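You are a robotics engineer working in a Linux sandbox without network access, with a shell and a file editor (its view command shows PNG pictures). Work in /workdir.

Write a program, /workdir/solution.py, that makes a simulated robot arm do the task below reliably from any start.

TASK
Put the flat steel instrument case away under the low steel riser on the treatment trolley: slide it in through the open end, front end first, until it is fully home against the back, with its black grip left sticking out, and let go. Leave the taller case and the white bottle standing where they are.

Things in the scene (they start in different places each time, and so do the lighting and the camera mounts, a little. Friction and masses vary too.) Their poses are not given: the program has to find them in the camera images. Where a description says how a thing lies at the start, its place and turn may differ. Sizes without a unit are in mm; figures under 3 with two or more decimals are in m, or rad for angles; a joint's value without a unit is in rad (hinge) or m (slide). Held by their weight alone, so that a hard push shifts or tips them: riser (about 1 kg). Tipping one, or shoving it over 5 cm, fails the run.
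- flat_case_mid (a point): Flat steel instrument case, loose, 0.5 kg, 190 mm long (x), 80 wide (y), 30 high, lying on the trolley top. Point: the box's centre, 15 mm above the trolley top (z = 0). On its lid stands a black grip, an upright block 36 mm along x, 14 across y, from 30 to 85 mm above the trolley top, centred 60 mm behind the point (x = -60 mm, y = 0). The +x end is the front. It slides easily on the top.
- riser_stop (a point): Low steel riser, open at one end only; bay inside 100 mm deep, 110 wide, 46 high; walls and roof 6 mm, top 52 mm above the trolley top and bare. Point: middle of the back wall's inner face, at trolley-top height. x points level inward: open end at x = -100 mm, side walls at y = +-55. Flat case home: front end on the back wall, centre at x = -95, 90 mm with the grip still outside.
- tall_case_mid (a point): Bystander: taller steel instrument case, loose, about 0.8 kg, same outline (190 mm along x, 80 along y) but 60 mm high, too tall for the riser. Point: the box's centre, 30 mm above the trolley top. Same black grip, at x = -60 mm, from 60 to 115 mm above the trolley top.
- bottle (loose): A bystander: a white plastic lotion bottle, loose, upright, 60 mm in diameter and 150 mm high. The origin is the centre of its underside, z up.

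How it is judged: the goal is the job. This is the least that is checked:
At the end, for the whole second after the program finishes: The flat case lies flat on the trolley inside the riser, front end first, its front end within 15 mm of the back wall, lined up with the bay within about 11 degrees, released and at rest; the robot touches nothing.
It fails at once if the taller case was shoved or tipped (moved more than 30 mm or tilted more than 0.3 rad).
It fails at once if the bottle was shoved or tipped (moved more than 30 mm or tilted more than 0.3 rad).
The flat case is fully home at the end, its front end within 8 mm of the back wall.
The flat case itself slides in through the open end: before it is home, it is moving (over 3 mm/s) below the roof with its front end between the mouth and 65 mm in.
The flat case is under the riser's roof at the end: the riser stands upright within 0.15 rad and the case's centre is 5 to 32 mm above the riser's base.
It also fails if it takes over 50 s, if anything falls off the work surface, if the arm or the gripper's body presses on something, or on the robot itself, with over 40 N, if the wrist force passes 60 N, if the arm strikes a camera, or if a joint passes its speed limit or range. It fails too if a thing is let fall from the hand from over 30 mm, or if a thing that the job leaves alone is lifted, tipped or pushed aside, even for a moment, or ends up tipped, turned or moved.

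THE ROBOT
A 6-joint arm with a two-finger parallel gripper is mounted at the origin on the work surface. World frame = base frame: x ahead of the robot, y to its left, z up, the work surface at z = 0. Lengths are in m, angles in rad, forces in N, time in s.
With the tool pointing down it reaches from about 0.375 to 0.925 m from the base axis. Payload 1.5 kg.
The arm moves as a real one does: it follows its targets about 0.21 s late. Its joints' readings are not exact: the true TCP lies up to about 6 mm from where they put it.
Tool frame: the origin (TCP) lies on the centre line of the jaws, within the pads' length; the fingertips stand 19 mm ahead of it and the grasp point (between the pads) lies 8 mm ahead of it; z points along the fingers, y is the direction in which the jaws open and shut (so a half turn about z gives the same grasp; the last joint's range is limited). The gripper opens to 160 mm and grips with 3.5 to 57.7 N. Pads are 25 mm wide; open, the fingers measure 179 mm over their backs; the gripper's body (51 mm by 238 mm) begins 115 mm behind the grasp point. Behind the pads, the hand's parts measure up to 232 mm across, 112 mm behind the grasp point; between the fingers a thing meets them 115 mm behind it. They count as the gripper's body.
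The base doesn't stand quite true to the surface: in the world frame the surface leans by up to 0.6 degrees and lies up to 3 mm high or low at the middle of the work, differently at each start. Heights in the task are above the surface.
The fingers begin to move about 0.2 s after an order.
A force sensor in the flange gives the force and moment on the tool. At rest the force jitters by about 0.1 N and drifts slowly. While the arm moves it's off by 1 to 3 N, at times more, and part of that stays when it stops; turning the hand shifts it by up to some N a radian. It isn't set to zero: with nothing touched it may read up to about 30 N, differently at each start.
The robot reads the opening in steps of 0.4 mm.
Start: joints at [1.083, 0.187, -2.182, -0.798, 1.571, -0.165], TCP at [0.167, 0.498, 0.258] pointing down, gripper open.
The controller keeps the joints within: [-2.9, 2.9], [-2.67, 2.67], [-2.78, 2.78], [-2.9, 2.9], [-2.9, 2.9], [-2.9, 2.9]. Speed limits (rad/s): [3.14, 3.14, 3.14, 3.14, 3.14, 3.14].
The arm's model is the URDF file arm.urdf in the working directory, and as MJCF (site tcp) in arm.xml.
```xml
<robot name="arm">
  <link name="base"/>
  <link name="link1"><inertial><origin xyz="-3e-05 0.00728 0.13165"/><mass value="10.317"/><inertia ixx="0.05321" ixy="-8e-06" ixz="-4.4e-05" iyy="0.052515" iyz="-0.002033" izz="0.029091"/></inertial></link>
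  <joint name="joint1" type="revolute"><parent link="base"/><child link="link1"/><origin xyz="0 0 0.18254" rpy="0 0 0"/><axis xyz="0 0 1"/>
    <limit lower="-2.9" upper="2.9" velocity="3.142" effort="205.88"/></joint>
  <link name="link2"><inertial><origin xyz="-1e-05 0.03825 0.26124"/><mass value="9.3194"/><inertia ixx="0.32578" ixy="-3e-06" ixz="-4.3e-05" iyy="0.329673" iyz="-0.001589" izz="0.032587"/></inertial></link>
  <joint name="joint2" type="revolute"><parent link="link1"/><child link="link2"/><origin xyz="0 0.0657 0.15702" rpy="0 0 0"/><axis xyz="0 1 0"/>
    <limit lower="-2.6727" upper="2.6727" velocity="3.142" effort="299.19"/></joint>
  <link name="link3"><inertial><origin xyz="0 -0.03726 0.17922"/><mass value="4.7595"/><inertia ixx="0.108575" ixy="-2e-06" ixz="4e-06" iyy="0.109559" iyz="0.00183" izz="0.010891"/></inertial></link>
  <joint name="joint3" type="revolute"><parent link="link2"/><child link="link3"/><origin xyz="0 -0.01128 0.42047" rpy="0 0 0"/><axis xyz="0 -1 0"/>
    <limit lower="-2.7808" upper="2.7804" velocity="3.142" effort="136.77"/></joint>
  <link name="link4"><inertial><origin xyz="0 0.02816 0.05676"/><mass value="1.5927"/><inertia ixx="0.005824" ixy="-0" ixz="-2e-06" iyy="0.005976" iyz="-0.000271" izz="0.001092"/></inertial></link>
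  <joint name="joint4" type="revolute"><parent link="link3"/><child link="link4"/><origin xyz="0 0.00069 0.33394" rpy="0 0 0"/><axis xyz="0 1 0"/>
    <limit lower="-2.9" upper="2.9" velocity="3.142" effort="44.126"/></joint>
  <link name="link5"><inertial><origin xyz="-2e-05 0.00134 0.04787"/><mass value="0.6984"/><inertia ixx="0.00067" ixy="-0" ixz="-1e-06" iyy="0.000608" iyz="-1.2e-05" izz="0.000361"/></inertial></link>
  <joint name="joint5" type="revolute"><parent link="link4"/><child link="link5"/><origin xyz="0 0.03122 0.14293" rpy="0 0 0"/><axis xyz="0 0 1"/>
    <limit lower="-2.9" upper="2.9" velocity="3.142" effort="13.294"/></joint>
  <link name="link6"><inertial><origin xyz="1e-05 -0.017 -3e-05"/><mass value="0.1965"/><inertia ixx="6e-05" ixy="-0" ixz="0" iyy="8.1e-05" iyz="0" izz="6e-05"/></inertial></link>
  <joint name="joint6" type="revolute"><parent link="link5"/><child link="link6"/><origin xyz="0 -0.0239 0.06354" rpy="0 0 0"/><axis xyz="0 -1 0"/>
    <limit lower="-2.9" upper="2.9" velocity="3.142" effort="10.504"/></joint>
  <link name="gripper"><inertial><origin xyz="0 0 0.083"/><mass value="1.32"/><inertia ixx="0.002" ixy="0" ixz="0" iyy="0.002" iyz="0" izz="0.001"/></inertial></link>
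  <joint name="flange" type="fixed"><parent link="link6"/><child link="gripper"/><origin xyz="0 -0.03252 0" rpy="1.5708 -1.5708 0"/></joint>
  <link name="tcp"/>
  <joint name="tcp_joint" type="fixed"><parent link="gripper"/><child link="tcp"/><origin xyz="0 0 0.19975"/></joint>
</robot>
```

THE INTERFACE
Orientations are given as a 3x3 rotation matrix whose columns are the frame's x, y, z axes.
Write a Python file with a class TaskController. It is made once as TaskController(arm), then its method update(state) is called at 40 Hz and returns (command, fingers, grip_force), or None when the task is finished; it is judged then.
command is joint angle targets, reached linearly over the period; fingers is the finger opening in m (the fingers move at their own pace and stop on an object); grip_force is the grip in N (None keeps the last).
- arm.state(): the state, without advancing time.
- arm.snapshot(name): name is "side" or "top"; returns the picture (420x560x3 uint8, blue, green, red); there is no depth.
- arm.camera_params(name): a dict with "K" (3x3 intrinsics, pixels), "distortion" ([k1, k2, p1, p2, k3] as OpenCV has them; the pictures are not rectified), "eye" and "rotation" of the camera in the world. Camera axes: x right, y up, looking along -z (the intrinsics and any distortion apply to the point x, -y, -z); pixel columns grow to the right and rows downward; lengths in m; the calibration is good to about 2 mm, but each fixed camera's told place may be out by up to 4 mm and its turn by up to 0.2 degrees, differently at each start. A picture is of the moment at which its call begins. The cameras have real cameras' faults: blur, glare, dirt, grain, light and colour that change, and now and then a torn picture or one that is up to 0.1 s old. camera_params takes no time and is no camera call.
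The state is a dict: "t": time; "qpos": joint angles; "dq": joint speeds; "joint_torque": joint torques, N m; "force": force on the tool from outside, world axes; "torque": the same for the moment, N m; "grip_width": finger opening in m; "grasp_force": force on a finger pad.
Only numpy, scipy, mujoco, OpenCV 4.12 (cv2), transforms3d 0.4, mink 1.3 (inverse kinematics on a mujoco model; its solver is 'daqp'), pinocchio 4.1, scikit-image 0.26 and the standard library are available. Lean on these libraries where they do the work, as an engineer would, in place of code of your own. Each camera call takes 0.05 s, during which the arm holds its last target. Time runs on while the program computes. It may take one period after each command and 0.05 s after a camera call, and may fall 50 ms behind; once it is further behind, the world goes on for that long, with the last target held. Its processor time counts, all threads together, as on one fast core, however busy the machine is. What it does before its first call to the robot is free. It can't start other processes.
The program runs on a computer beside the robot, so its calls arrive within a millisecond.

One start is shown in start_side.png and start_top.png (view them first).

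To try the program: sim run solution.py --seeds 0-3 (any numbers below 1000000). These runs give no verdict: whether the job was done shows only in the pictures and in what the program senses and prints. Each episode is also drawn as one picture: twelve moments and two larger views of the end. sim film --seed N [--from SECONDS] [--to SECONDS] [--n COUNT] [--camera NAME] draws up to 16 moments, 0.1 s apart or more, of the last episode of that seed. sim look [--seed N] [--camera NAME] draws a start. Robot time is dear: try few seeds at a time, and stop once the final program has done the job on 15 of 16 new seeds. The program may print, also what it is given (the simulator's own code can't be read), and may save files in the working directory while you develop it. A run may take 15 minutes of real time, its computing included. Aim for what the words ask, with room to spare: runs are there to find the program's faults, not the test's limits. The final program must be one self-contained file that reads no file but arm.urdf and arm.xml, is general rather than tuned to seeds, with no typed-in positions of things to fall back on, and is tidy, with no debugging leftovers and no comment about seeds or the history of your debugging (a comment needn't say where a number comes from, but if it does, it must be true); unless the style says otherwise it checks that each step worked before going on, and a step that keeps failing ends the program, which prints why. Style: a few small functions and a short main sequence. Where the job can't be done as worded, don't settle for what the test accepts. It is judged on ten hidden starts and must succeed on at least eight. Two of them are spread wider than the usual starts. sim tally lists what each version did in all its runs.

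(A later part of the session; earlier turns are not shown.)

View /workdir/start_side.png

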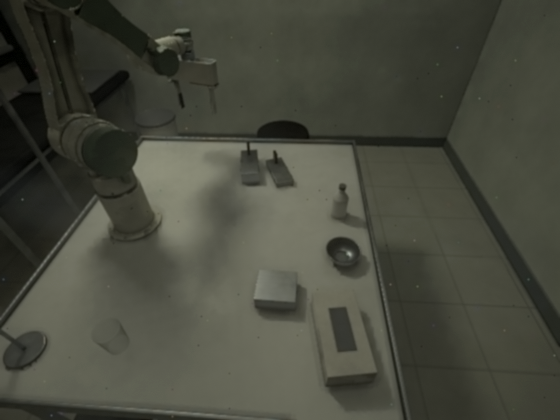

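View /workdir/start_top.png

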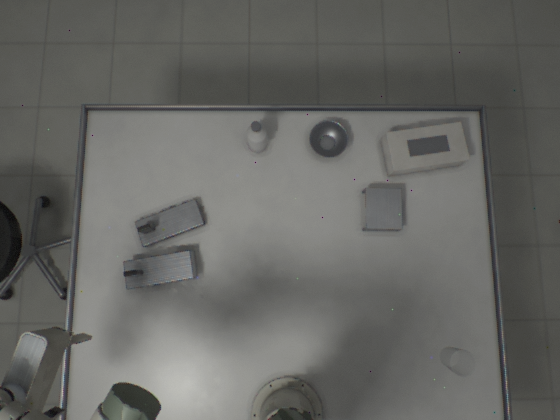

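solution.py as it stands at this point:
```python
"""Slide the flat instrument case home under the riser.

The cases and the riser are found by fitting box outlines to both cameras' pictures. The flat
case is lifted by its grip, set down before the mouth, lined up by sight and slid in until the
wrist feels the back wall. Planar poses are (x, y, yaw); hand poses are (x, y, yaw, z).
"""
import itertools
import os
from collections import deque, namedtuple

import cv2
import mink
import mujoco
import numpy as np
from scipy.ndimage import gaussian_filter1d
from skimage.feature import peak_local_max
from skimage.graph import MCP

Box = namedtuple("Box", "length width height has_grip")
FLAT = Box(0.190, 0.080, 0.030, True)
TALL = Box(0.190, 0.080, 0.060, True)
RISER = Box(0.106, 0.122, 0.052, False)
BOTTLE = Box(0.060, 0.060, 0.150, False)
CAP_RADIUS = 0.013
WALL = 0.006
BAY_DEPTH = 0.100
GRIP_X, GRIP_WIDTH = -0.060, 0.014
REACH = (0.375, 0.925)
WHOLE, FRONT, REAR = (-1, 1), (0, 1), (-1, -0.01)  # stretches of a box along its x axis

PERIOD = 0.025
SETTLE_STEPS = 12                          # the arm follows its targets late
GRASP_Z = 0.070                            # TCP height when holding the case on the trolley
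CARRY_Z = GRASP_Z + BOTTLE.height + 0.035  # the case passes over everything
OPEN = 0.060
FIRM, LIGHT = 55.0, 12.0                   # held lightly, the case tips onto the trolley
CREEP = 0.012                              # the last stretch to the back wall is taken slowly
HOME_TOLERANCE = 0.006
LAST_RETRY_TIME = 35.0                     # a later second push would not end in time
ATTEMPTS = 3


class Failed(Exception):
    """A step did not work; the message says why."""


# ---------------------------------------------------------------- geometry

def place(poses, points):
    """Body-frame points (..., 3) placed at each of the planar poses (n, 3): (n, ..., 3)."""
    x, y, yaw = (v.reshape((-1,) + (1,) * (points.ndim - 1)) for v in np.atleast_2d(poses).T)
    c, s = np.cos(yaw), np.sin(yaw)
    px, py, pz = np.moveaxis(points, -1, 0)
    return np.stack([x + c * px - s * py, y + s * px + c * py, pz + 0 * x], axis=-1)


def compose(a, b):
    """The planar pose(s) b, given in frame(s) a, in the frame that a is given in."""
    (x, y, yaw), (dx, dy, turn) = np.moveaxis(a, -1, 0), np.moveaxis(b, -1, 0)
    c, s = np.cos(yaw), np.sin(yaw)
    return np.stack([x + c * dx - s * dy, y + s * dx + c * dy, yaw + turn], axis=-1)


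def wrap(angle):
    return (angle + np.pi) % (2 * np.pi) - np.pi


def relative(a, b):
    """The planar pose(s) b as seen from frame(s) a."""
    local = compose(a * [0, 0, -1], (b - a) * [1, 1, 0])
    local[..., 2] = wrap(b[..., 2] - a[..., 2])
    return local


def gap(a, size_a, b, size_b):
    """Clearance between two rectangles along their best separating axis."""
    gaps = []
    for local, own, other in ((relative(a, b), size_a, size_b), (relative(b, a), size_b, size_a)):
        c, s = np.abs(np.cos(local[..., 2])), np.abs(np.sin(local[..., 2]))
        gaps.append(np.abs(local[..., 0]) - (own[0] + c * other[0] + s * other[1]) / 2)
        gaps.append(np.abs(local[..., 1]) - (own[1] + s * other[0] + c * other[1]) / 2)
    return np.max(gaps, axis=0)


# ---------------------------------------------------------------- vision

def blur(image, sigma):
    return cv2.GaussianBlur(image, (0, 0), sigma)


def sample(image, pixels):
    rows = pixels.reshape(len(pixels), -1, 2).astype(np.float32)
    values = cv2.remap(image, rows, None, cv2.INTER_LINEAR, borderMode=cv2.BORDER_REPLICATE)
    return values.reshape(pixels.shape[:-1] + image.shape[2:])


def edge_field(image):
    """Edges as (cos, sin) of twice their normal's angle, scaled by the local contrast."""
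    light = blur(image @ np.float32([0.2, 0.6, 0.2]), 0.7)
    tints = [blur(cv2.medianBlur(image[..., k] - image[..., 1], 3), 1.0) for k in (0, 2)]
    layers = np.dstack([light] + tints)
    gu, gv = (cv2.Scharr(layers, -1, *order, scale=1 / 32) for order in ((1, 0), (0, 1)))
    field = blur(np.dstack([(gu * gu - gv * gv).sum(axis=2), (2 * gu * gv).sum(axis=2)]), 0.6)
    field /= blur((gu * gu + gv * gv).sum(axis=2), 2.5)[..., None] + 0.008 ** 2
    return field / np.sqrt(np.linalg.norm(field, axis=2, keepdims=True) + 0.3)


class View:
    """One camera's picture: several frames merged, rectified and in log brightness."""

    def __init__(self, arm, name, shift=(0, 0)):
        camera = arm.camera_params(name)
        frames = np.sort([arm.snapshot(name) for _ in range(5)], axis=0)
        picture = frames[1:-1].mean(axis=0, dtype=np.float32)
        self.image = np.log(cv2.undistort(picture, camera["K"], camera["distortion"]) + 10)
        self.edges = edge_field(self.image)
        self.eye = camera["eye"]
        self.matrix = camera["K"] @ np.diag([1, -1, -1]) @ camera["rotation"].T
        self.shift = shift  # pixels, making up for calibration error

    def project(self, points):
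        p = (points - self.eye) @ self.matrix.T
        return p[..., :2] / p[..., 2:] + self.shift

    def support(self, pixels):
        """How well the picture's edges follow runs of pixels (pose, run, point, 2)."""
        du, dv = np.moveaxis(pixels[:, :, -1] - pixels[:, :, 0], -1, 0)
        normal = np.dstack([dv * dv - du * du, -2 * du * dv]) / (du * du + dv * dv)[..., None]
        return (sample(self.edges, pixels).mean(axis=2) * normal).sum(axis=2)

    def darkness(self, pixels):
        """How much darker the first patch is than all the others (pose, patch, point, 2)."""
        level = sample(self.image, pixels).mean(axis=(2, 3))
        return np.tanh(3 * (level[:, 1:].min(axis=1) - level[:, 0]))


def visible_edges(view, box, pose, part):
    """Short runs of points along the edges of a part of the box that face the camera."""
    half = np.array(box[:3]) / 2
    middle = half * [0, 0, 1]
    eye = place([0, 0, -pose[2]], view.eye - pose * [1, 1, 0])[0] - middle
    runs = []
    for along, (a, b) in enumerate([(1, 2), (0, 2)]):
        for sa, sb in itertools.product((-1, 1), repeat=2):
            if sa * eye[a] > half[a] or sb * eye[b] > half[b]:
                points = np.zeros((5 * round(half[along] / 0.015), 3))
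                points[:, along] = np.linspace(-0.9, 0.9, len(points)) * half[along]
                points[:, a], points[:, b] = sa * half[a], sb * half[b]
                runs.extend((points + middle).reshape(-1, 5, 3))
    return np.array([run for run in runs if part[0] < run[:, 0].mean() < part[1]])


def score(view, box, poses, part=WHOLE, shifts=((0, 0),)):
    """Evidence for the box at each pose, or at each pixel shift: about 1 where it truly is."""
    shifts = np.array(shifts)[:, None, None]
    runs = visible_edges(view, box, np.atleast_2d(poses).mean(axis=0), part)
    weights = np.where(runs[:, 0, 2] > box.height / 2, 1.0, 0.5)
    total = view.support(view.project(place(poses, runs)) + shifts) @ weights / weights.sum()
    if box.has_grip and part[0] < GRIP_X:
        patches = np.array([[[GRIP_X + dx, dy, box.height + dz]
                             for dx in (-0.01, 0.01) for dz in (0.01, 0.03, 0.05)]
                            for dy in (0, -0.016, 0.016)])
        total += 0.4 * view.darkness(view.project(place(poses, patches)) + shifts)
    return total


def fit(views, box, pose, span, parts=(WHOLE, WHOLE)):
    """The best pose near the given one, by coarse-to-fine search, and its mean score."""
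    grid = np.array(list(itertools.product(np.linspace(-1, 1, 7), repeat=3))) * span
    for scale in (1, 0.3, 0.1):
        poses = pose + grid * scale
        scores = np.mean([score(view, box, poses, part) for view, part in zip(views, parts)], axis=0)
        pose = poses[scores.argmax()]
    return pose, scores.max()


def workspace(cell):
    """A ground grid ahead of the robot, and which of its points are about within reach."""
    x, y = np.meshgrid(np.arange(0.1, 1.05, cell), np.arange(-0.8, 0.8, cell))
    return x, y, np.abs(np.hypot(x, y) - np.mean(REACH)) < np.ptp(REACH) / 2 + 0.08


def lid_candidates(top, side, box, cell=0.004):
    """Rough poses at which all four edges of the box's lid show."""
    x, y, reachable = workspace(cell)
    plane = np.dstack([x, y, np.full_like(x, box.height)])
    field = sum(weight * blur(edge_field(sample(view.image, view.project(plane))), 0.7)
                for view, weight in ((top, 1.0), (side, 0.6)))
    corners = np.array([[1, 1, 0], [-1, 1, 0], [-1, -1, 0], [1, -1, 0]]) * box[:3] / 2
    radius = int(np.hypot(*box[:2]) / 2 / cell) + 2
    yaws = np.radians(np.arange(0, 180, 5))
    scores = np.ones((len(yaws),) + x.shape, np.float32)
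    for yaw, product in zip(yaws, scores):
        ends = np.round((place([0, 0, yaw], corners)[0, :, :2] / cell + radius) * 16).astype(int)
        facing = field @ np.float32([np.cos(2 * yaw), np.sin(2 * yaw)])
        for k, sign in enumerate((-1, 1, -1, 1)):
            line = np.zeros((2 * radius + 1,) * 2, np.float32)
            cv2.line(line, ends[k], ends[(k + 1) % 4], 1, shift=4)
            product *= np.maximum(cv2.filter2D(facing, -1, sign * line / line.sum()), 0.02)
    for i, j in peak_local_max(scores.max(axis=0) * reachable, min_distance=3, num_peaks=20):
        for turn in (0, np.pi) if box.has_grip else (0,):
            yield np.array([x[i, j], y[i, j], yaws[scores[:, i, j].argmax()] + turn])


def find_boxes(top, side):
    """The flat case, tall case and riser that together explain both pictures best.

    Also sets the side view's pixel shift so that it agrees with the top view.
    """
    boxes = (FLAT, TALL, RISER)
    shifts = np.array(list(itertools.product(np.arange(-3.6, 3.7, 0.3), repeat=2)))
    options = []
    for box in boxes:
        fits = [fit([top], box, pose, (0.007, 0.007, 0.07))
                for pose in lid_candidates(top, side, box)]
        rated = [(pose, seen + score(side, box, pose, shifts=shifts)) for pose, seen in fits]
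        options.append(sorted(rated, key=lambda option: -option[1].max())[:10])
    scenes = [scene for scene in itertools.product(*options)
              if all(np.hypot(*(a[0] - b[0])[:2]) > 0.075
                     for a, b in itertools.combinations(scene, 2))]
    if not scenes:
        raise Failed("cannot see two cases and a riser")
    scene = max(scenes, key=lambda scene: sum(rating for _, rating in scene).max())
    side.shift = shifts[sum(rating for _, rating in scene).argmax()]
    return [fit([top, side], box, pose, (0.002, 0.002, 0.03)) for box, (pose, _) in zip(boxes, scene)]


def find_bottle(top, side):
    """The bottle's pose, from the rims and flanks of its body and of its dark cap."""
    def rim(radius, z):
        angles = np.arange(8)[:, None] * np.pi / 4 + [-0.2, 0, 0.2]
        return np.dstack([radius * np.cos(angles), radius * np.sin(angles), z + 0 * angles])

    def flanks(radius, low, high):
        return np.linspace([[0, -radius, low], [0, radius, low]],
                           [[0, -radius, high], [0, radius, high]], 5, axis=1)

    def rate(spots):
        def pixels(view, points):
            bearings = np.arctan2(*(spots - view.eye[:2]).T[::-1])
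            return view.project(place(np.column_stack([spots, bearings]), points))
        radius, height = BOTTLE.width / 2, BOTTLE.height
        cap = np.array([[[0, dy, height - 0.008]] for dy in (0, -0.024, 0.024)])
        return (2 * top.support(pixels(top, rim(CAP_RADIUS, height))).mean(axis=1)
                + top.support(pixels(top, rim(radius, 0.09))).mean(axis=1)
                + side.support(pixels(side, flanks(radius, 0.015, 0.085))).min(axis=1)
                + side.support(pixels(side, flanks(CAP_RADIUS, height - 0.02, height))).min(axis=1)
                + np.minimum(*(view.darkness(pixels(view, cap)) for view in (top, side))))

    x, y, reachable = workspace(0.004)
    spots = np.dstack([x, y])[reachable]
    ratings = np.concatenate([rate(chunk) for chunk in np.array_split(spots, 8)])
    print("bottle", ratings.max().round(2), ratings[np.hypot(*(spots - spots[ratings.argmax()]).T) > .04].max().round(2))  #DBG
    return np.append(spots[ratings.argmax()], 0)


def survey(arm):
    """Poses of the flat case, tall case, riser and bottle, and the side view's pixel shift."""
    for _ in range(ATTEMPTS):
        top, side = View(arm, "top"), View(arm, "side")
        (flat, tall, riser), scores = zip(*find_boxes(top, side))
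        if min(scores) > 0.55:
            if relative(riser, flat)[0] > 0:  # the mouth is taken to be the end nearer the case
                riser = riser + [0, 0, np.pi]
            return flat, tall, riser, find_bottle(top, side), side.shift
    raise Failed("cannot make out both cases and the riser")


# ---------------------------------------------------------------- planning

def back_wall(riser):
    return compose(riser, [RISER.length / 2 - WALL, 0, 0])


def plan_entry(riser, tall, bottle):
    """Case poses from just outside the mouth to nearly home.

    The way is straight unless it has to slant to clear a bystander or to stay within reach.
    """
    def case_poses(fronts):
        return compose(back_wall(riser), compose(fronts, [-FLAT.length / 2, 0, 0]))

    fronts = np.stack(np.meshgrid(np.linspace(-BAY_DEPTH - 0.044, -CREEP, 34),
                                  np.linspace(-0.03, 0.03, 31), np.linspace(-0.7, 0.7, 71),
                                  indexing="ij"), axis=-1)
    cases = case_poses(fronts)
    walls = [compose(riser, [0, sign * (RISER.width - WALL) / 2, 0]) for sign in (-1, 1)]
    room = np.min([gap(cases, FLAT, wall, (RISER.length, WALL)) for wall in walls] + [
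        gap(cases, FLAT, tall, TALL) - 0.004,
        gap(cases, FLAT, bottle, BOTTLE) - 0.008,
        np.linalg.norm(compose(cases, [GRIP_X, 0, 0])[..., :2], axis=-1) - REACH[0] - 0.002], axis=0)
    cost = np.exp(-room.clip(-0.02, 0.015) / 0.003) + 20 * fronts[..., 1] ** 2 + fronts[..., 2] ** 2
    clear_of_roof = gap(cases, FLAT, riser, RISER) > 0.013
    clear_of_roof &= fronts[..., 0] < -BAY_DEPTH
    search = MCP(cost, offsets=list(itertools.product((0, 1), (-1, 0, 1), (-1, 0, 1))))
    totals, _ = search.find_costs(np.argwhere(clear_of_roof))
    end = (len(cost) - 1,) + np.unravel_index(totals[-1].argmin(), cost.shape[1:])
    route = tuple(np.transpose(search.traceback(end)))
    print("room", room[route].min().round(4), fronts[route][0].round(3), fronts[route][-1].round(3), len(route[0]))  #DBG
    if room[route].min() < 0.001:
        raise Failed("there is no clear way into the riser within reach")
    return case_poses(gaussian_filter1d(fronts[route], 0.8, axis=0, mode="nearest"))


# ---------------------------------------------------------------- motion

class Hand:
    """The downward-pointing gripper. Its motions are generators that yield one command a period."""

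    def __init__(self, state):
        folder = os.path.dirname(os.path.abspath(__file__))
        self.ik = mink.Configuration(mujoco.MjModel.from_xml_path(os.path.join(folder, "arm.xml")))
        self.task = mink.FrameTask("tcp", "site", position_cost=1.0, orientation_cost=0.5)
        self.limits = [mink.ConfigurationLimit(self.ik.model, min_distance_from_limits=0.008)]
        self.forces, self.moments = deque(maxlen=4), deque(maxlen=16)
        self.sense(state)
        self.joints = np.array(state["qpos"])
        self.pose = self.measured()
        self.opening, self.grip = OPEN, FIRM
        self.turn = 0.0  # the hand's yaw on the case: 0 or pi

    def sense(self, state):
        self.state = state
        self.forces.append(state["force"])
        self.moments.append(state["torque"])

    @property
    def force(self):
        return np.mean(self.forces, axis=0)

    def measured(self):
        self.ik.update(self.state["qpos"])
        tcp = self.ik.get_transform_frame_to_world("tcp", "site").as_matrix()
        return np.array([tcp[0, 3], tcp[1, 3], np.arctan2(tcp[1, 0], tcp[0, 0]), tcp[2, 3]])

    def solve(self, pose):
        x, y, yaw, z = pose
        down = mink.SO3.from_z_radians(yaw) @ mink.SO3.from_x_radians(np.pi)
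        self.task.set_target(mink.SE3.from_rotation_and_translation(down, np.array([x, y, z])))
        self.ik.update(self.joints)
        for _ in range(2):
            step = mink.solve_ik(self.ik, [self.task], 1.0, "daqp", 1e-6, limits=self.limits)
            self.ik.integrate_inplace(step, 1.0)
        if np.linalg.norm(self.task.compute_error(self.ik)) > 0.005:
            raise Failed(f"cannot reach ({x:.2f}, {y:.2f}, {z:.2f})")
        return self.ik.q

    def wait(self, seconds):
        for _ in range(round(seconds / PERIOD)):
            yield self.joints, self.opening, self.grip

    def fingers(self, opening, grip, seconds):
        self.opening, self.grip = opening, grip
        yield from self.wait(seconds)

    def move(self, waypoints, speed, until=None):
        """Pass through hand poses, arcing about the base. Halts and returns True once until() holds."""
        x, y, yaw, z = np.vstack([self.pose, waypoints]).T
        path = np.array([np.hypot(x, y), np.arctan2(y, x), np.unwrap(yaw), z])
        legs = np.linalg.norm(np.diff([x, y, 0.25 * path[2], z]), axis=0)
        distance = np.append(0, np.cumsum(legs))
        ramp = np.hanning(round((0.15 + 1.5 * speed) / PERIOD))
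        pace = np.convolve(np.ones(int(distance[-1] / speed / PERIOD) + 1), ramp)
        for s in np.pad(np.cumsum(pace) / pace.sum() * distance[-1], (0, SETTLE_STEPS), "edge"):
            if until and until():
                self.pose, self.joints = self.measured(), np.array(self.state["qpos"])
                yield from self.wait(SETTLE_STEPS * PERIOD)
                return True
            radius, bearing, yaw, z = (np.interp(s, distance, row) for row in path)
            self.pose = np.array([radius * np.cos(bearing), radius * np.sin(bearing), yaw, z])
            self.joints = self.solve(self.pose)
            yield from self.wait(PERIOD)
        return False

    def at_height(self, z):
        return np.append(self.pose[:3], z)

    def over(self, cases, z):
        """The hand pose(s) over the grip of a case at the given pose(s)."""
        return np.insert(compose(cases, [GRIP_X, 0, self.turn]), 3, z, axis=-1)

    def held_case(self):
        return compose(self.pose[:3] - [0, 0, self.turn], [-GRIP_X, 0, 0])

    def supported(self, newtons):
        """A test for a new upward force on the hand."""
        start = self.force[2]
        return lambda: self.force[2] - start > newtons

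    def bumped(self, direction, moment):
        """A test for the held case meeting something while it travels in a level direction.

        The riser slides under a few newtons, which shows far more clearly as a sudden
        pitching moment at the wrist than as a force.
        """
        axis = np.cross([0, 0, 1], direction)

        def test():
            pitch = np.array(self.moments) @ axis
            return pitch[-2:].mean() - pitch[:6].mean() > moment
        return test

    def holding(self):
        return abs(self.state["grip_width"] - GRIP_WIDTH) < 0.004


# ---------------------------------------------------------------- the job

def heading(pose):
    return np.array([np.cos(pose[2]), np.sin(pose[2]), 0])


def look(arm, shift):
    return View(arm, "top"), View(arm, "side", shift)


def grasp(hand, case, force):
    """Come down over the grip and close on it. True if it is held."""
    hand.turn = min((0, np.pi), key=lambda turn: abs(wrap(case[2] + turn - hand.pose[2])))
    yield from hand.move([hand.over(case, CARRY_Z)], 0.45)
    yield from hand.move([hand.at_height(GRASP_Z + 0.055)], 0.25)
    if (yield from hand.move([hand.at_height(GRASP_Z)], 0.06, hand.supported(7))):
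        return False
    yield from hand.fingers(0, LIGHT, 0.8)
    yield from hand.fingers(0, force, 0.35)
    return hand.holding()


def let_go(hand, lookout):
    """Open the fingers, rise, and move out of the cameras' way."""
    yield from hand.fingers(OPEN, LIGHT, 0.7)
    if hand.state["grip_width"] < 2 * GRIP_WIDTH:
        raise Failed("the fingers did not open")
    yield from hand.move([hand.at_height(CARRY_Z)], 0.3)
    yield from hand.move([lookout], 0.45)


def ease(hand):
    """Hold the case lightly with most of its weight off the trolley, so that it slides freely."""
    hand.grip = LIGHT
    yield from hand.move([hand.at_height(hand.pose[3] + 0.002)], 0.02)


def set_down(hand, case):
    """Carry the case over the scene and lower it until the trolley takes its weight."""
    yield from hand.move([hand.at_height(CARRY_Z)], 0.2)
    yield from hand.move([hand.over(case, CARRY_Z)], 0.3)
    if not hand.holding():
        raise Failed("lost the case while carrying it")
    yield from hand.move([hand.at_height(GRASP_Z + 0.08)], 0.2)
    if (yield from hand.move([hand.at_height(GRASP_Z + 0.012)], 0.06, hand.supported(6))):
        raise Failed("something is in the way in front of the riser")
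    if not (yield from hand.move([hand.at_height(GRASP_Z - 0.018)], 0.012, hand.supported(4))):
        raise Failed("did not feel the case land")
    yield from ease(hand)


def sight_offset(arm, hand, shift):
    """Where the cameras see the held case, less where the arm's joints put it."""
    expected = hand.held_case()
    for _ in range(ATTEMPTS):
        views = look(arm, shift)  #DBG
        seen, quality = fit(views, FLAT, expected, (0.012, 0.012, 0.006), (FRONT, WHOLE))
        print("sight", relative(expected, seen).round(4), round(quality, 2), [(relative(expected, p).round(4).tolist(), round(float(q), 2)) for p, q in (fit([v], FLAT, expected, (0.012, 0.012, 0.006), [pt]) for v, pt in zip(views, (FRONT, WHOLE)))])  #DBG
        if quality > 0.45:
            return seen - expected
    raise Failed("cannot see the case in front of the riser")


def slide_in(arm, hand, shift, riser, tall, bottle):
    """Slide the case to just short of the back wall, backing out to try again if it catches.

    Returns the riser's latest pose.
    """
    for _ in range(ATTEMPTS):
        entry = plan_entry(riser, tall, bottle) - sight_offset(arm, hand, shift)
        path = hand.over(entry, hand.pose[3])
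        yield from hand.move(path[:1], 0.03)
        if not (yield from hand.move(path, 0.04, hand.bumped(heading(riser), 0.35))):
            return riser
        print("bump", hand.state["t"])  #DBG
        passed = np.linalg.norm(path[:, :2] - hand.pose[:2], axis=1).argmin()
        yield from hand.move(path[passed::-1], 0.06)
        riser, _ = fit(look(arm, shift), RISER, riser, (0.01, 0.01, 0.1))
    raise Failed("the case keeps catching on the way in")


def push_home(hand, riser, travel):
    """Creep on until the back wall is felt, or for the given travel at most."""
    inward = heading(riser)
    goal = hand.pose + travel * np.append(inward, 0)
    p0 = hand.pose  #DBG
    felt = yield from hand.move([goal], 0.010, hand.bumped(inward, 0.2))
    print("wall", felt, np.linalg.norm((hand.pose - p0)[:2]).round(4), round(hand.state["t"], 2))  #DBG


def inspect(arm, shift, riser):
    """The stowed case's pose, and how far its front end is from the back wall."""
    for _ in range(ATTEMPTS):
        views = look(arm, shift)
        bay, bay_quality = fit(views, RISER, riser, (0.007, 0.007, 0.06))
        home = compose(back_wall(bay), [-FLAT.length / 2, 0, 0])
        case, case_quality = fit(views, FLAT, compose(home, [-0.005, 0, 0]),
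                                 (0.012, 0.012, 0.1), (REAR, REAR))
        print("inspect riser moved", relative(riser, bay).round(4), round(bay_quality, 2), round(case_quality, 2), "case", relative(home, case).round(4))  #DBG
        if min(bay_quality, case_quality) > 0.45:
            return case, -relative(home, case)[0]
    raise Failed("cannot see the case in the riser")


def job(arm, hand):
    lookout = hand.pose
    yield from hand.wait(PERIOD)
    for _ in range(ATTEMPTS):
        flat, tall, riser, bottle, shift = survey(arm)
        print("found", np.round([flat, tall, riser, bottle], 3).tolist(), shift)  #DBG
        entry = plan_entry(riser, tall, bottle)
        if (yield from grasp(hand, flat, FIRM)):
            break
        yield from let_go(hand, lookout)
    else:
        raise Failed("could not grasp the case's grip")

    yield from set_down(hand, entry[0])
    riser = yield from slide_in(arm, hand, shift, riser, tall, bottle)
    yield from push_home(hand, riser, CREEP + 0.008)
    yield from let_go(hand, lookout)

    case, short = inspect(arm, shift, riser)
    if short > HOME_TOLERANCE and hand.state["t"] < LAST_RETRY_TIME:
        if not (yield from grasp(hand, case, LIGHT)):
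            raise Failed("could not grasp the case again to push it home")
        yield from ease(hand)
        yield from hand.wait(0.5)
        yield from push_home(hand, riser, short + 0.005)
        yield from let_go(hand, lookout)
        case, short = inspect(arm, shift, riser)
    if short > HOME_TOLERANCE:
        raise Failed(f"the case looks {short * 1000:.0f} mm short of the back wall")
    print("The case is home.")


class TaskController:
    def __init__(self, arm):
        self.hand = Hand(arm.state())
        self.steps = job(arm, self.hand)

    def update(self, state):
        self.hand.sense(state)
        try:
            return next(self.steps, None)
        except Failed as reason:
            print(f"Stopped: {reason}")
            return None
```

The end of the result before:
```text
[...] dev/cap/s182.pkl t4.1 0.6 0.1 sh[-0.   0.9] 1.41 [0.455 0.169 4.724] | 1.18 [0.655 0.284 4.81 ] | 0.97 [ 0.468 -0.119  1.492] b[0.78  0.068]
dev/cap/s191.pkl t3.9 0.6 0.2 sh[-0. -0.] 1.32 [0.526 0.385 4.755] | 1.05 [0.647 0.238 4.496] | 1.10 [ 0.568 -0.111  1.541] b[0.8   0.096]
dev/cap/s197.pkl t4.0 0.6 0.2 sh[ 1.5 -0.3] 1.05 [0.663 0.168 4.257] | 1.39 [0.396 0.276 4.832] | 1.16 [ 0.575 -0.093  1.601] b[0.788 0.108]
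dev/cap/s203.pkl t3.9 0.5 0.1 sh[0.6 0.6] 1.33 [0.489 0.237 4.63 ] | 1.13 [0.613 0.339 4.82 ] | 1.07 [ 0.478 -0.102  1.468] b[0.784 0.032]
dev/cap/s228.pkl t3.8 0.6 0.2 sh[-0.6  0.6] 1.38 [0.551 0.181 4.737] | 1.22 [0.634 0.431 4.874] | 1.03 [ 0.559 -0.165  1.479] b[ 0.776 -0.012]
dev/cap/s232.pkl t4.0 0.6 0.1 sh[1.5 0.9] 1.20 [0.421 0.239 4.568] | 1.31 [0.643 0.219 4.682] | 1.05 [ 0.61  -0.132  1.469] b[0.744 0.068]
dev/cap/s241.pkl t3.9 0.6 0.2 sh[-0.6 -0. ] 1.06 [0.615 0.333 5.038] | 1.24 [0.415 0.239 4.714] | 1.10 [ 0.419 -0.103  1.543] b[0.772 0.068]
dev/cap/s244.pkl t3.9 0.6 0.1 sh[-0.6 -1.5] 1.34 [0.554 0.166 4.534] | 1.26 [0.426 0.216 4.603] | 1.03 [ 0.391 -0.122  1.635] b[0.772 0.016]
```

```bash
cd /workdir; cat solution.py dev/tail.py > dbg.py; sim run dbg.py --seeds 232,241,244,230 | grep -v drawn
```

```text
seed 232: ran (48.86 s, 8.31 s of it while the program computed)
  peaks (forces smoothed over 0.04 s; joint_speed as a share of its limit): {'wrist_N': 8.22, 'joint_speed': 0.43}
  printed:
    bottle 3.66 1.44
    found [[0.419, 0.236, 1.362], [0.643, 0.219, 4.686], [0.611, -0.133, 4.615], [0.744, 0.068, 0.0]] [1.5 0.6]
    room 0.0062 [-0.132 -0.016  0.44 ] [-0.012  0.     0.   ] 37
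    bottle 3.62 1.46
    found [[0.421, 0.239, 4.568], [0.643, 0.219, 4.683], [0.61, -0.132, 4.61], [0.744, 0.068, 0.0]] [1.5 0.9]
    room 0.0067 [-0.132 -0.014  0.46 ] [-0.012  0.     0.   ] 38
    room 0.0067 [-0.132 -0.014  0.46 ] [-0.012  0.     0.   ] 38
    sight [-0.0063 -0.0066 -0.0082] 1.0 [([-0.0068, -0.0103, -0.0046], 1.12), ([-0.0064, -0.0057, -0.0084], 0.99)]
    wall True 0.0102 42.18
    inspect riser moved [0.0005 0.     0.01  ] 0.99 0.91 case [-0.0005  0.008   0.0533]
    The case is home.
    /workdir/dev/log/215653428.pkl
seed 241: ran (34.6 s, 4.17 s of it while the program computed)
  peaks (forces smoothed over 0.04 s; joint_speed as a share of its limit): {'wrist_N': 7.58, 'joint_speed': 0.47}
  printed:
    bottle 4.81 1.68
    found [[0.615, 0.333, 5.037], [0.415, 0.239, 4.714], [0.419, -0.104, 4.682], [0.772, 0.068, 0.0]] [-6.00000000e-01 -2.22044605e-15]
    room 0.005 [-0.128  0.016 -0.38 ] [-0.012  0.     0.   ] 37
    room 0.005 [-0.128  0.016 -0.38 ] [-0.012  0.     0.   ] 37
    sight [ 0.003  -0.0039  0.0084] 1.02 [([0.0025, -0.0037, 0.008], 1.12), ([0.0108, -0.0027, 0.0084], 1.0)]
    wall True 0.0128 28.25
    inspect riser moved [0.0016 0.     0.016 ] 0.99 0.96 case [-0.0019  0.0052  0.0033]
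    The case is home.
    /workdir/dev/log/215643430.pkl
seed 244: ran (35.37 s, 4.14 s of it while the program computed)
  peaks (forces smoothed over 0.04 s; joint_speed as a share of its limit): {'wrist_N': 7.2, 'joint_speed': 0.56}
  printed:
    bottle 4.76 1.7
    found [[0.554, 0.166, 4.533], [0.426, 0.216, 4.603], [0.391, -0.122, 4.775], [0.772, 0.016, 0.0]] [-0.6 -1.5]
    room 0.0023 [-0.14   0.022 -0.7  ] [-0.012  0.    -0.04 ] 48
    room 0.0023 [-0.14   0.022 -0.7  ] [-0.012  0.    -0.04 ] 48
    sight [-0.0022  0.0003 -0.007 ] 0.89 [([-0.0025, -0.0013, 0.0072], 0.97), ([-0.0015, 0.0014, -0.0048], 0.81)]
    wall True 0.0123 28.99
    inspect riser moved [ 0.0016  0.0001 -0.008 ] 0.98 1.02 case [-0.0051  0.0052  0.0133]
    The case is home.
    /workdir/dev/log/215643045.pkl
seed 230: ran (32.87 s, 4.52 s of it while the program computed)
  peaks (forces smoothed over 0.04 s; joint_speed as a share of its limit): {'wrist_N': 7.8, 'joint_speed': 0.48}
  printed:
    bottle 4.03 1.32
    found [[0.532, 0.252, 4.582], [0.4, 0.332, 4.911], [0.426, -0.232, 4.905], [0.772, 0.048, 0.0]] [-1.2  0.6]
    room 0.0147 [-0.116  0.    -0.06 ] [-0.012  0.     0.   ] 27
    room 0.0147 [-0.116  0.    -0.06 ] [-0.012  0.     0.   ] 27
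    sight [-0.0033  0.0025  0.0076] 1.08 [([-0.0031, 0.0036, -0.0038], 0.77), ([-0.003, 0.0016, 0.0074], 1.41)]
    wall True 0.0119 26.24
    inspect riser moved [ 0.0002 -0.      0.    ] 0.9 1.13 case [0.0024 0.0002 0.01  ]
    The case is home.
    /workdir/dev/log/215641104.pkl
4 run
```

```bash
cd /workdir; cp dev/log/215653428.pkl dev/cap/s9232.pkl; cat > dev/t8.py <<'E'
import sys,pickle,glob; sys.path.insert(0,'.')
from solution import *
cv2.setNumThreads(1)
np.set_printoptions(precision=0,suppress=True,linewidth=200)
class A:
    def __init__(s,d): s.d=d; s.i=0
    def camera_params(s,n): return s.d[n+'_p']
    def snapshot(s,n): s.i+=1; return s.d[n][s.i%5]
def one(f):
    d=pickle.load(open(f,'rb')); top,side=look(A(d),(0,0))
    r=find_boxes(*look(A(pickle.load(open(f.replace('9232','232'),'rb'))),(0,0))); o=f'{f:20}'
    for b,(p,q) in zip((FLAT,TALL,RISER),r):
        c=np.array(list(lid_candidates(top,side,b))); e=relative(p,c); e[:,2]=wrap(2*e[:,2])/2
        i=np.linalg.norm(e*[1,1,.08],axis=1).argmin(); o+=f' | #{i//(2 if b.has_grip else 1):2} {str(e[i]*1000):18}'
    return o
import multiprocessing as mp
print('\n'.join(mp.Pool(4).map(one,sorted(glob.glob('dev/cap/s*'),key=lambda f:(len(f),f)))))
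E
OMP_NUM_THREADS=1 python dev/t8.py
```

```text
dev/cap/s0.pkl       | # 0 [-1. -5. 24.]      | # 7 [-0. -4.  6.]      | # 0 [-0.  4. 23.]     
dev/cap/s1.pkl       | # 0 [  1.   7. -31.]   | # 4 [ 1.  4. 38.]      | # 0 [ 2. -3.  4.]     
dev/cap/s2.pkl       | # 3 [ -5.  -3. -92.]   | # 3 [-1. -3.  5.]      | # 0 [ -1.   1. -21.]  
dev/cap/s3.pkl       | # 0 [0. 1. 5.]         | # 0 [ 0. -1.  1.]      | # 0 [ -1.   1. -42.]  
dev/cap/s4.pkl       | # 0 [2. 2. 1.]         | # 0 [-3.  4. 10.]      | # 0 [ 0.  0. -3.]     
dev/cap/s5.pkl       | # 0 [ -2.  -3. -13.]   | # 0 [ 3. -0.  6.]      | # 0 [ -1.  -0. -12.]  
dev/cap/s6.pkl       | # 0 [-3.  3. 22.]      | # 2 [ -0.   4. -10.]   | # 0 [  4.   0. -40.]  
dev/cap/s7.pkl       | # 0 [  5.  -2. -35.]   | # 0 [-2. -2. 38.]      | # 0 [-2.  1. 22.]     
dev/cap/s8.pkl       | # 3 [ 1. -0. 18.]      | # 6 [13.  0. 19.]      | # 0 [  1.   1. -24.]  
dev/cap/s9.pkl       | # 1 [ -0. -10.  77.]   | # 1 [ 1. -6. -9.]      | # 0 [  2.   5. -27.]  
dev/cap/s10.pkl      | # 0 [-3.  2. 24.]      | # 3 [-1. -0.  5.]      | # 0 [  3.   3. -27.]  
dev/cap/s11.pkl      | # 1 [-3.  2. -7.]      | # 2 [ 1.  0. 10.]      | # 0 [ 0. -1. 11.]     
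dev/cap/s12.pkl      | # 2 [ 1. -6.  2.]      | # 4 [ -2.  -4. -20.]   | # 0 [ 1.  4. 31.]     
dev/cap/s13.pkl      | # 0 [ 0. -1. 44.]      | # 3 [ -1.  -5. -20.]   | # 0 [-0.  6.  8.]     
dev/cap/s14.pkl      | # 1 [-1. -5. -2.]      | # 0 [-1. -1. 33.]      | # 0 [-2.  2. 23.]     
dev/cap/s15.pkl      | # 0 [ -3.  -3. -28.]   | # 0 [ -1.  -0. -35.]   | # 0 [-2. -1.  2.]     
dev/cap/s107.pkl     | # 0 [  0. -10.  73.]   | # 0 [ 1.  0. 12.]      | # 0 [ -1.   1. -15.]  
dev/cap/s154.pkl     | # 1 [ 2. -8. 78.]      | # 5 [  2.  -2. 129.]   | # 0 [-2. -6. 24.]     
dev/cap/s164.pkl     | # 0 [  1.   3. -37.]   | # 5 [  1.   2. -43.]   | # 0 [  4.  -2. -42.]  
dev/cap/s179.pkl     | # 1 [ -6.  -1. -14.]   | # 7 [  8.   4. -17.]   | # 0 [  0.   5. -25.]  
dev/cap/s182.pkl     | # 0 [ -7.   1. -12.]   | # 3 [ -0.   1. -11.]   | # 0 [-1. -1. -8.]     
dev/cap/s191.pkl     | # 0 [-3. -2. 45.]      | # 5 [-1. -3. 42.]      | # 0 [-1.  0. 30.]     
dev/cap/s197.pkl     | # 0 [-0.  1. 19.]      | # 0 [ -0.   0. -32.]   | # 0 [  1.  -1. -30.]  
dev/cap/s203.pkl     | # 0 [ 1. -1. -5.]      | # 3 [  3.  -1. -20.]   | # 0 [-1. -2. 15.]     
dev/cap/s228.pkl     | # 4 [  0.  -3. -24.]   | # 5 [ -6.  -1. -75.]   | # 0 [1. 3. 4.]        
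dev/cap/s232.pkl     | # 8 [ -13.    5. -117.] | # 3 [ 3.  5. 30.]      | # 0 [ 0. -1. 15.]     
dev/cap/s241.pkl     | # 0 [-1. -3. 23.]      | # 1 [-1.  1. -2.]      | # 0 [-1.  3. 28.]     
dev/cap/s244.pkl     | # 4 [ -6.  -3. -84.]   | # 1 [ 1. -2. 22.]      | # 0 [ 6.  3. 23.]     
dev/cap/s9232.pkl    | # 5 [   6.   12. -204.] | # 2 [ 3.  5. 30.]      | # 0 [ 0. -1. 15.]
```

```bash
cd /workdir; cat > dev/t9.py <<'E'
import sys,pickle,glob,os,time; sys.path.insert(0,'.')
from solution import *
cv2.setNumThreads(1)
np.set_printoptions(precision=1,suppress=True,linewidth=200)
class A:
    def __init__(s,d): s.d=d; s.i=0
    def camera_params(s,n): return s.d[n+'_p']
    def snapshot(s,n): s.i+=1; return s.d[n][s.i%5]
def cands(top, side, box, cell, ws, bl, sur, step, md, floor):
    x, y, reachable = workspace(cell)
    plane = np.dstack([x, y, np.full_like(x, box.height)])
    f0,f1=[edge_field(sample(view.image, view.project(plane))) for view in (top,side)]
    field=blur(f0,bl)-sur*blur(f0,4)+ws*blur(f1,1.5)
    corners = np.array([[1, 1, 0], [-1, 1, 0], [-1, -1, 0], [1, -1, 0]]) * box[:3] / 2
    radius = int(np.hypot(*box[:2]) / 2 / cell) + 2
    yaws = np.radians(np.arange(0, 180, step))
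    scores = np.ones((len(yaws),) + x.shape, np.float32)
    for yaw, product in zip(yaws, scores):
        ends = np.round((place([0, 0, yaw], corners)[0, :, :2] / cell + radius) * 16).astype(int)
        facing = field @ np.float32([np.cos(2 * yaw), np.sin(2 * yaw)])
        for k, sign in enumerate((-1, 1, -1, 1)):
            line = np.zeros((2 * radius + 1,) * 2, np.float32)
            cv2.line(line, ends[k], ends[(k + 1) % 4], 1, shift=4)
            product *= np.maximum(cv2.filter2D(facing, -1, sign * line / line.sum()), floor)
    return np.array([[x[i, j], y[i, j], yaws[scores[:, i, j].argmax()]] for i, j in peak_local_max(scores.max(axis=0) * reachable, min_distance=md, num_peaks=20)])
CF=[(.004,.6,.7,0,5,3,.02),(.004,.3,.5,0,5,3,.02),(.004,0,.5,0,5,3,.02),(.003,.3,.5,0,4,3,.02),(.003,.3,.5,.4,4,3,.05),(.003,0,.5,0,4,3,.05),(.003,.6,.5,.4,4,2,.05),(.0025,.3,.7,0,4,3,.05)]
def one(f):
    d=pickle.load(open(f,'rb')); top,side=look(A(d),(0,0))
    r=find_boxes(*look(A(pickle.load(open(f.replace('9232','232'),'rb'))),(0,0))); o=[]
    for cf in CF:
      for b,(p,q) in zip((FLAT,TALL,RISER),r):
        t=time.process_time(); c=cands(top,side,b,*cf); e=relative(p,c); e[:,2]=wrap(2*e[:,2])/2
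        n=np.abs(e*[1,1,.1]).max(1)*1000; o.append([n.min(),n.argmin(),time.process_time()-t])
    return np.reshape(o,(len(CF),3,3))
import multiprocessing as mp
R=np.array(mp.Pool(4).map(one,sorted(glob.glob('dev/cap/s*'))))
for k,cf in enumerate(CF): print(cf,np.sort(R[:,k,:,0].ravel())[-8:],np.sort(R[:,k,:,1].ravel())[-5:],R[:,k,:,2].mean().round(2))
E
OMP_NUM_THREADS=1 python dev/t9.py
```

```text
(0.004, 0.6, 0.7, 0, 5, 3, 0.02) [ 8.4  8.8  9.6  9.7 12.6 12.9 12.9 15.5] [7. 7. 8. 9. 9.] 0.72
(0.004, 0.3, 0.5, 0, 5, 3, 0.02) [ 6.8  6.8  7.   7.8  9.3  9.6 10.6 15.4] [5. 5. 7. 8. 9.] 0.72
(0.004, 0, 0.5, 0, 5, 3, 0.02) [ 6.8  6.8  7.   9.7 10.  10.6 15.4 15.4] [4. 4. 6. 6. 7.] 0.72
(0.003, 0.3, 0.5, 0, 4, 3, 0.02) [5.6 5.7 5.7 5.9 6.7 7.1 8.  8.7] [3. 3. 4. 4. 4.] 1.48
(0.003, 0.3, 0.5, 0.4, 4, 3, 0.05) [5.  5.2 5.3 5.4 6.7 7.1 8.  8.7] [3. 3. 4. 5. 6.] 1.47
(0.003, 0, 0.5, 0, 4, 3, 0.05) [5.3 5.4 5.6 5.7 5.7 6.7 7.1 8.7] [3. 3. 4. 4. 4.] 1.47
(0.003, 0.6, 0.5, 0.4, 4, 2, 0.05) [5.2 5.9 6.7 7.  7.1 8.  8.5 8.7] [4. 4. 4. 5. 5.] 1.48
(0.0025, 0.3, 0.7, 0, 4, 3, 0.05) [4.5 5.4 5.7 5.9 6.6 6.7 6.8 7.8] [3. 3. 3. 4. 5.] 1.96
```

```bash
cd /workdir; python - <<'E'
s=open('solution.py').read()
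def between(a,b,new):
    global s
    i=s.index(a); j=s.index(b,i); s=s[:i]+new+s[j:]
def rep(a,b):
    global s
    assert a in s,a
    s=s.replace(a,b)
between("def lid_candidates","def find_boxes",'''def lid_candidates(top, side, box, cell=0.003):
    """Rough poses at which all four edges of the box's lid show, in pictures of the lid's plane."""
    x, y, reachable = workspace(cell)
    plane = np.dstack([x, y, np.full_like(x, box.height)])
    above, aslant = (edge_field(sample(view.image, view.project(plane))) for view in (top, side))
    field = above + 0.3 * blur(aslant, 1.5)
    length, width = (round(size / 2 / cell) for size in box[:2])
    centre, canvas = np.array(x.shape[::-1]) / 2, (round(np.hypot(*x.shape)),) * 2
    yaws = np.radians(np.arange(0, 180, 3))
    scores = []
    for yaw in yaws:
        rotation = cv2.getRotationMatrix2D(centre, np.degrees(yaw), 1)
        rotation[:, 2] += canvas[0] / 2 - centre
        facing = field @ np.float32([np.cos(2 * yaw), np.sin(2 * yaw)])
        facing = cv2.warpAffine(facing, rotation, canvas)
        ends = np.maximum(cv2.blur(facing, (1, 2 * width + 1)), 0.03)
        sides = np.maximum(cv2.blur(-facing, (2 * length + 1, 1)), 0.03)
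        product = (np.roll(ends, length, 1) * np.roll(ends, -length, 1)
                   * np.roll(sides, width, 0) * np.roll(sides, -width, 0))
        scores.append(cv2.warpAffine(product, cv2.invertAffineTransform(rotation), x.shape[::-1]))
    scores = np.array(scores)
    for i, j in peak_local_max(scores.max(axis=0) * reachable, min_distance=3, num_peaks=16):
        for turn in (0, np.pi) if box.has_grip else (0,):
            yield np.array([x[i, j], y[i, j], yaws[scores[:, i, j].argmax()] + turn])


''')
rep("fit([top], box, pose, (0.007, 0.007, 0.07))","fit([top], box, pose, (0.009, 0.009, 0.09))")
rep("if min(scores) > 0.55:","if np.all(np.greater(scores, (0.85, 0.7, 0.55))):")
open('solution.py','w').write(s)
E
OMP_NUM_THREADS=1 python dev/t8.py;  OMP_NUM_THREADS=1 python dev/t4.py 'dev/cap/s*.pkl' | grep pkl
```

```text
dev/cap/s0.pkl       | # 0 [ -1.  -0. -28.]   | # 3 [  1.  -2. -12.]   | # 0 [ -1.   1. -15.]  
dev/cap/s1.pkl       | # 0 [ 2.  4. -3.]      | # 0 [2. 0. 4.]         | # 0 [  1.  -4. -12.]  
dev/cap/s2.pkl       | # 0 [ 1. -1. 28.]      | # 0 [ 1. -1. 23.]      | # 0 [-2.  1. 59.]     
dev/cap/s3.pkl       | # 1 [-2. -1.  8.]      | # 0 [ 0. -2. 17.]      | # 0 [  1.  -1. -40.]  
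dev/cap/s4.pkl       | # 0 [  3.  -1. -16.]   | # 1 [-1.  3. 26.]      | # 0 [ 1.  1. 15.]     
dev/cap/s5.pkl       | # 1 [  1.  -1. -30.]   | # 0 [ -0.   1. -12.]   | # 0 [  2.   1. -29.]  
dev/cap/s6.pkl       | # 0 [-1. -2. -8.]      | # 0 [ 1.  2. -8.]      | # 0 [-1.  0. -2.]     
dev/cap/s7.pkl       | # 1 [  2.  -1. -43.]   | # 0 [-1.  0.  2.]      | # 0 [1. 0. 8.]        
dev/cap/s8.pkl       | # 0 [-0. -0. 15.]      | # 3 [-1.  3. 54.]      | # 0 [-2. -0. -5.]     
dev/cap/s9.pkl       | # 1 [-1. -0. -9.]      | # 0 [  1.   0. -10.]   | # 0 [ -0.  -1. -11.]  
dev/cap/s10.pkl      | # 0 [  2.  -7. -42.]   | # 4 [ 3. -0. 18.]      | # 0 [ 0.  1. -8.]     
dev/cap/s11.pkl      | # 0 [-2. -0. 28.]      | # 2 [-2. -0.  8.]      | # 0 [  0.  -2. -24.]  
dev/cap/s12.pkl      | # 0 [ 1. -5. 20.]      | # 0 [ 1. -0. 13.]      | # 0 [-2.  0. 12.]     
dev/cap/s13.pkl      | # 1 [  0.   0. -11.]   | # 0 [-0. -2. 13.]      | # 0 [ 1.  1. -9.]     
dev/cap/s14.pkl      | # 0 [-0.  1. -2.]      | # 0 [-1. -1. -1.]      | # 0 [-1.  1. 10.]     
dev/cap/s15.pkl      | # 0 [-3. -2. -9.]      | # 0 [ 1.  0. -0.]      | # 0 [ 2.  2. 20.]     
dev/cap/s107.pkl     | # 0 [  1.  -7. -16.]   | # 0 [ 5.  2. 10.]      | # 0 [-1. -1.  0.]     
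dev/cap/s154.pkl     | # 0 [ 4. -5. 14.]      | # 2 [ 1.  3. 27.]      | # 0 [-1. -2. 55.]     
dev/cap/s164.pkl     | # 0 [  1.   0. -36.]   | # 3 [-1. -2. -6.]      | # 0 [ 1.  0. 29.]     
dev/cap/s179.pkl     | # 0 [ -6.   1. -15.]   | # 2 [-0. -0. 35.]      | # 0 [ 1. -0. -9.]     
dev/cap/s182.pkl     | # 0 [ -6.   2. -12.]   | # 1 [ 0. -0. 14.]      | # 0 [-1. -1. 27.]     
dev/cap/s191.pkl     | # 0 [-3.  0. 10.]      | # 2 [ 0. -0. 15.]      | # 0 [  1.   0. -19.]  
dev/cap/s197.pkl     | # 0 [ -1.   0. -15.]   | # 0 [ -1.   1. -12.]   | # 0 [  1.   1. -30.]  
dev/cap/s203.pkl     | # 0 [  2.  -2. -20.]   | # 2 [ 2.  3. 50.]      | # 0 [ 1.  0. -3.]     
dev/cap/s228.pkl     | # 0 [ -1.  -1. -23.]   | # 2 [-2.  1. -6.]      | # 0 [  1.   3. -11.]  
dev/cap/s232.pkl     | # 0 [ 1.  6. 14.]      | # 0 [  2.   1. -27.]   | # 0 [ 2. -3. -3.]     
dev/cap/s241.pkl     | # 0 [  2.   0. -10.]   | # 0 [ 1.  0. -2.]      | # 0 [-0.  1. 26.]     
dev/cap/s244.pkl     | # 1 [ 0. -1. 22.]      | # 0 [ 2. -2.  4.]      | # 0 [-0.  0. 45.]     
dev/cap/s9232.pkl    | # 0 [ 1.  6. 14.]      | # 0 [  2.   1. -27.]   | # 0 [ 2. -3. -3.]     
dev/cap/s0.pkl t3.2 0.6 0.2 sh[-1.2 -0. ] 1.23 [0.529 0.372 4.95 ] | 1.15 [0.308 0.426 5.143] | 1.03 [ 0.416 -0.316  1.376] b[0.792 0.044]
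dev/cap/s1.pkl t3.1 0.7 0.2 sh[1.2 2.7] 1.17 [0.669 0.174 4.558] | 1.04 [0.472 0.27  4.499] | 0.98 [ 0.622 -0.067  1.74 ] b[0.784 0.02 ]
dev/cap/s2.pkl t3.1 0.6 0.2 sh[-0.9  0.3] 1.22 [0.605 0.334 4.37 ] | 1.29 [0.419 0.272 4.794] | 0.86 [ 0.449 -0.222  1.407] b[0.796 0.068]
dev/cap/s3.pkl t3.1 0.7 0.2 sh[-0.   1.8] 1.29 [0.5   0.344 4.704] | 1.21 [0.381 0.304 4.8  ] | 1.08 [ 0.417 -0.135  1.611] b[0.772 0.092]
dev/cap/s4.pkl t3.0 0.6 0.2 sh[ 0.3 -0.3] 1.31 [0.53  0.274 4.624] | 1.29 [0.314 0.344 5.053] | 1.03 [ 0.608 -0.108  1.399] b[0.756 0.096]
dev/cap/s5.pkl t3.0 0.7 0.2 sh[-0.6  1.2] 1.21 [0.443 0.206 4.638] | 1.22 [0.576 0.354 4.881] | 0.79 [ 0.44  -0.151  1.495] b[0.752 0.108]
dev/cap/s6.pkl t3.1 0.6 0.2 sh[ 1.2 -1.2] 1.25 [0.453 0.345 4.773] | 1.24 [0.584 0.26  4.72 ] | 1.07 [ 0.544 -0.316  1.52 ] b[0.784 0.088]
dev/cap/s7.pkl t2.8 0.7 0.2 sh[-0.6  0.3] 1.31 [0.509 0.156 4.755] | 1.34 [0.394 0.282 4.763] | 1.02 [ 0.457 -0.27   1.458] b[0.74  0.036]
dev/cap/s8.pkl t3.2 0.7 0.2 sh[-0.   1.5] 1.31 [0.424 0.286 4.697] | 1.18 [0.604 0.244 4.344] | 1.02 [ 0.405 -0.216  1.681] b[0.744 0.044]
dev/cap/s9.pkl t3.2 0.6 0.2 sh[-2.4  0.3] 1.21 [0.521 0.433 5.245] | 1.14 [0.625 0.242 4.199] | 1.09 [ 0.573 -0.122  1.687] b[0.76  0.136]
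dev/cap/s10.pkl t3.1 0.6 0.2 sh[-0.6 -0.9] 1.18 [0.547 0.403 4.911] | 0.98 [0.413 0.208 4.433] | 0.92 [ 0.512 -0.203  1.422] b[0.772 0.092]
dev/cap/s11.pkl t3.1 0.6 0.2 sh[1.2 0.9] 1.20 [0.537 0.242 4.37 ] | 1.03 [0.724 0.197 4.443] | 1.01 [ 0.455 -0.248  1.385] b[0.74  0.008]
dev/cap/s12.pkl t3.2 0.7 0.2 sh[-2.1 -0.3] 1.37 [0.558 0.378 4.797] | 1.38 [0.46  0.203 4.909] | 1.01 [ 0.524 -0.078  1.454] b[0.732 0.052]
dev/cap/s13.pkl t3.2 0.6 0.2 sh[-1.5  0.3] 1.24 [0.565 0.388 4.933] | 1.20 [0.392 0.326 5.171] | 1.09 [ 0.566 -0.132  1.475] b[0.74 0.06]
dev/cap/s14.pkl t3.1 0.6 0.2 sh[-0.3  1.8] 1.20 [0.433 0.372 4.976] | 1.35 [0.569 0.315 4.766] | 1.03 [ 0.53  -0.178  1.718] b[0.748 0.076]
dev/cap/s15.pkl t3.2 0.6 0.2 sh[-0.3  0.9] 1.30 [0.555 0.301 4.826] | 1.24 [0.757 0.418 4.922] | 1.08 [ 0.491 -0.094  1.394] b[0.812 0.016]
dev/cap/s107.pkl t3.1 0.6 0.2 sh[-0.6  0.3] 1.16 [0.54  0.353 5.252] | 1.14 [0.412 0.189 4.441] | 0.89 [ 0.477 -0.115  1.676] b[0.76  0.108]
dev/cap/s154.pkl t3.0 0.6 0.2 sh[1.8 2.1] 1.13 [0.538 0.361 5.065] | 1.13 [0.445 0.238 5.104] | 0.93 [ 0.41  -0.166  1.463] b[0.732 0.024]
dev/cap/s164.pkl t3.2 0.6 0.2 sh[ 1.5 -0.9] 1.16 [0.565 0.197 4.748] | 1.22 [0.39  0.312 4.928] | 0.90 [ 0.502 -0.135  1.437] b[0.804 0.056]
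dev/cap/s179.pkl t3.0 0.6 0.2 sh[-1.2  2.1] 1.30 [0.667 0.215 4.466] | 1.16 [0.466 0.241 4.468] | 1.03 [ 0.613 -0.141  1.423] b[0.804 0.06 ]
dev/cap/s182.pkl t3.2 0.6 0.2 sh[-0.3  1.2] 1.41 [0.455 0.169 4.724] | 1.17 [0.655 0.284 4.803] | 0.97 [ 0.468 -0.118  1.491] b[0.78  0.068]
dev/cap/s191.pkl t3.1 0.6 0.2 sh[-0.   0.3] 1.32 [0.526 0.385 4.755] | 1.04 [0.646 0.238 4.488] | 1.10 [ 0.568 -0.111  1.537] b[0.8   0.096]
dev/cap/s197.pkl t3.2 0.7 0.2 sh[ 1.5 -0.3] 1.05 [0.663 0.168 4.256] | 1.39 [0.396 0.276 4.829] | 1.16 [ 0.575 -0.093  1.601] b[0.788 0.108]
dev/cap/s203.pkl t3.2 0.6 0.2 sh[0.6 0.6] 1.33 [0.489 0.237 4.628] | 1.13 [0.613 0.339 4.819] | 1.07 [ 0.478 -0.102  1.469] b[0.784 0.032]
dev/cap/s228.pkl t3.2 0.7 0.2 sh[-0.6  0.6] 1.38 [0.551 0.18  4.735] | 1.22 [0.634 0.431 4.875] | 1.03 [ 0.559 -0.165  1.477] b[ 0.776 -0.012]
dev/cap/s232.pkl t3.2 0.6 0.2 sh[1.8 0.9] 1.21 [0.416 0.237 4.541] | 1.31 [0.642 0.219 4.687] | 1.04 [ 0.61  -0.132  1.469] b[0.744 0.068]
dev/cap/s241.pkl t3.2 0.7 0.2 sh[-0.6 -0. ] 1.06 [0.615 0.333 5.037] | 1.24 [0.415 0.239 4.714] | 1.10 [ 0.419 -0.104  1.545] b[0.772 0.068]
dev/cap/s244.pkl t3.2 0.6 0.2 sh[-0.6 -1.5] 1.34 [0.554 0.166 4.533] | 1.26 [0.426 0.216 4.604] | 1.03 [ 0.391 -0.122  1.631] b[0.772 0.016]
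dev/cap/s9232.pkl t3.1 0.6 0.2 sh[1.8 0.6] 1.22 [0.416 0.237 4.543] | 1.32 [0.642 0.218 4.688] | 1.05 [ 0.61  -0.132  1.471] b[0.744 0.068]
```

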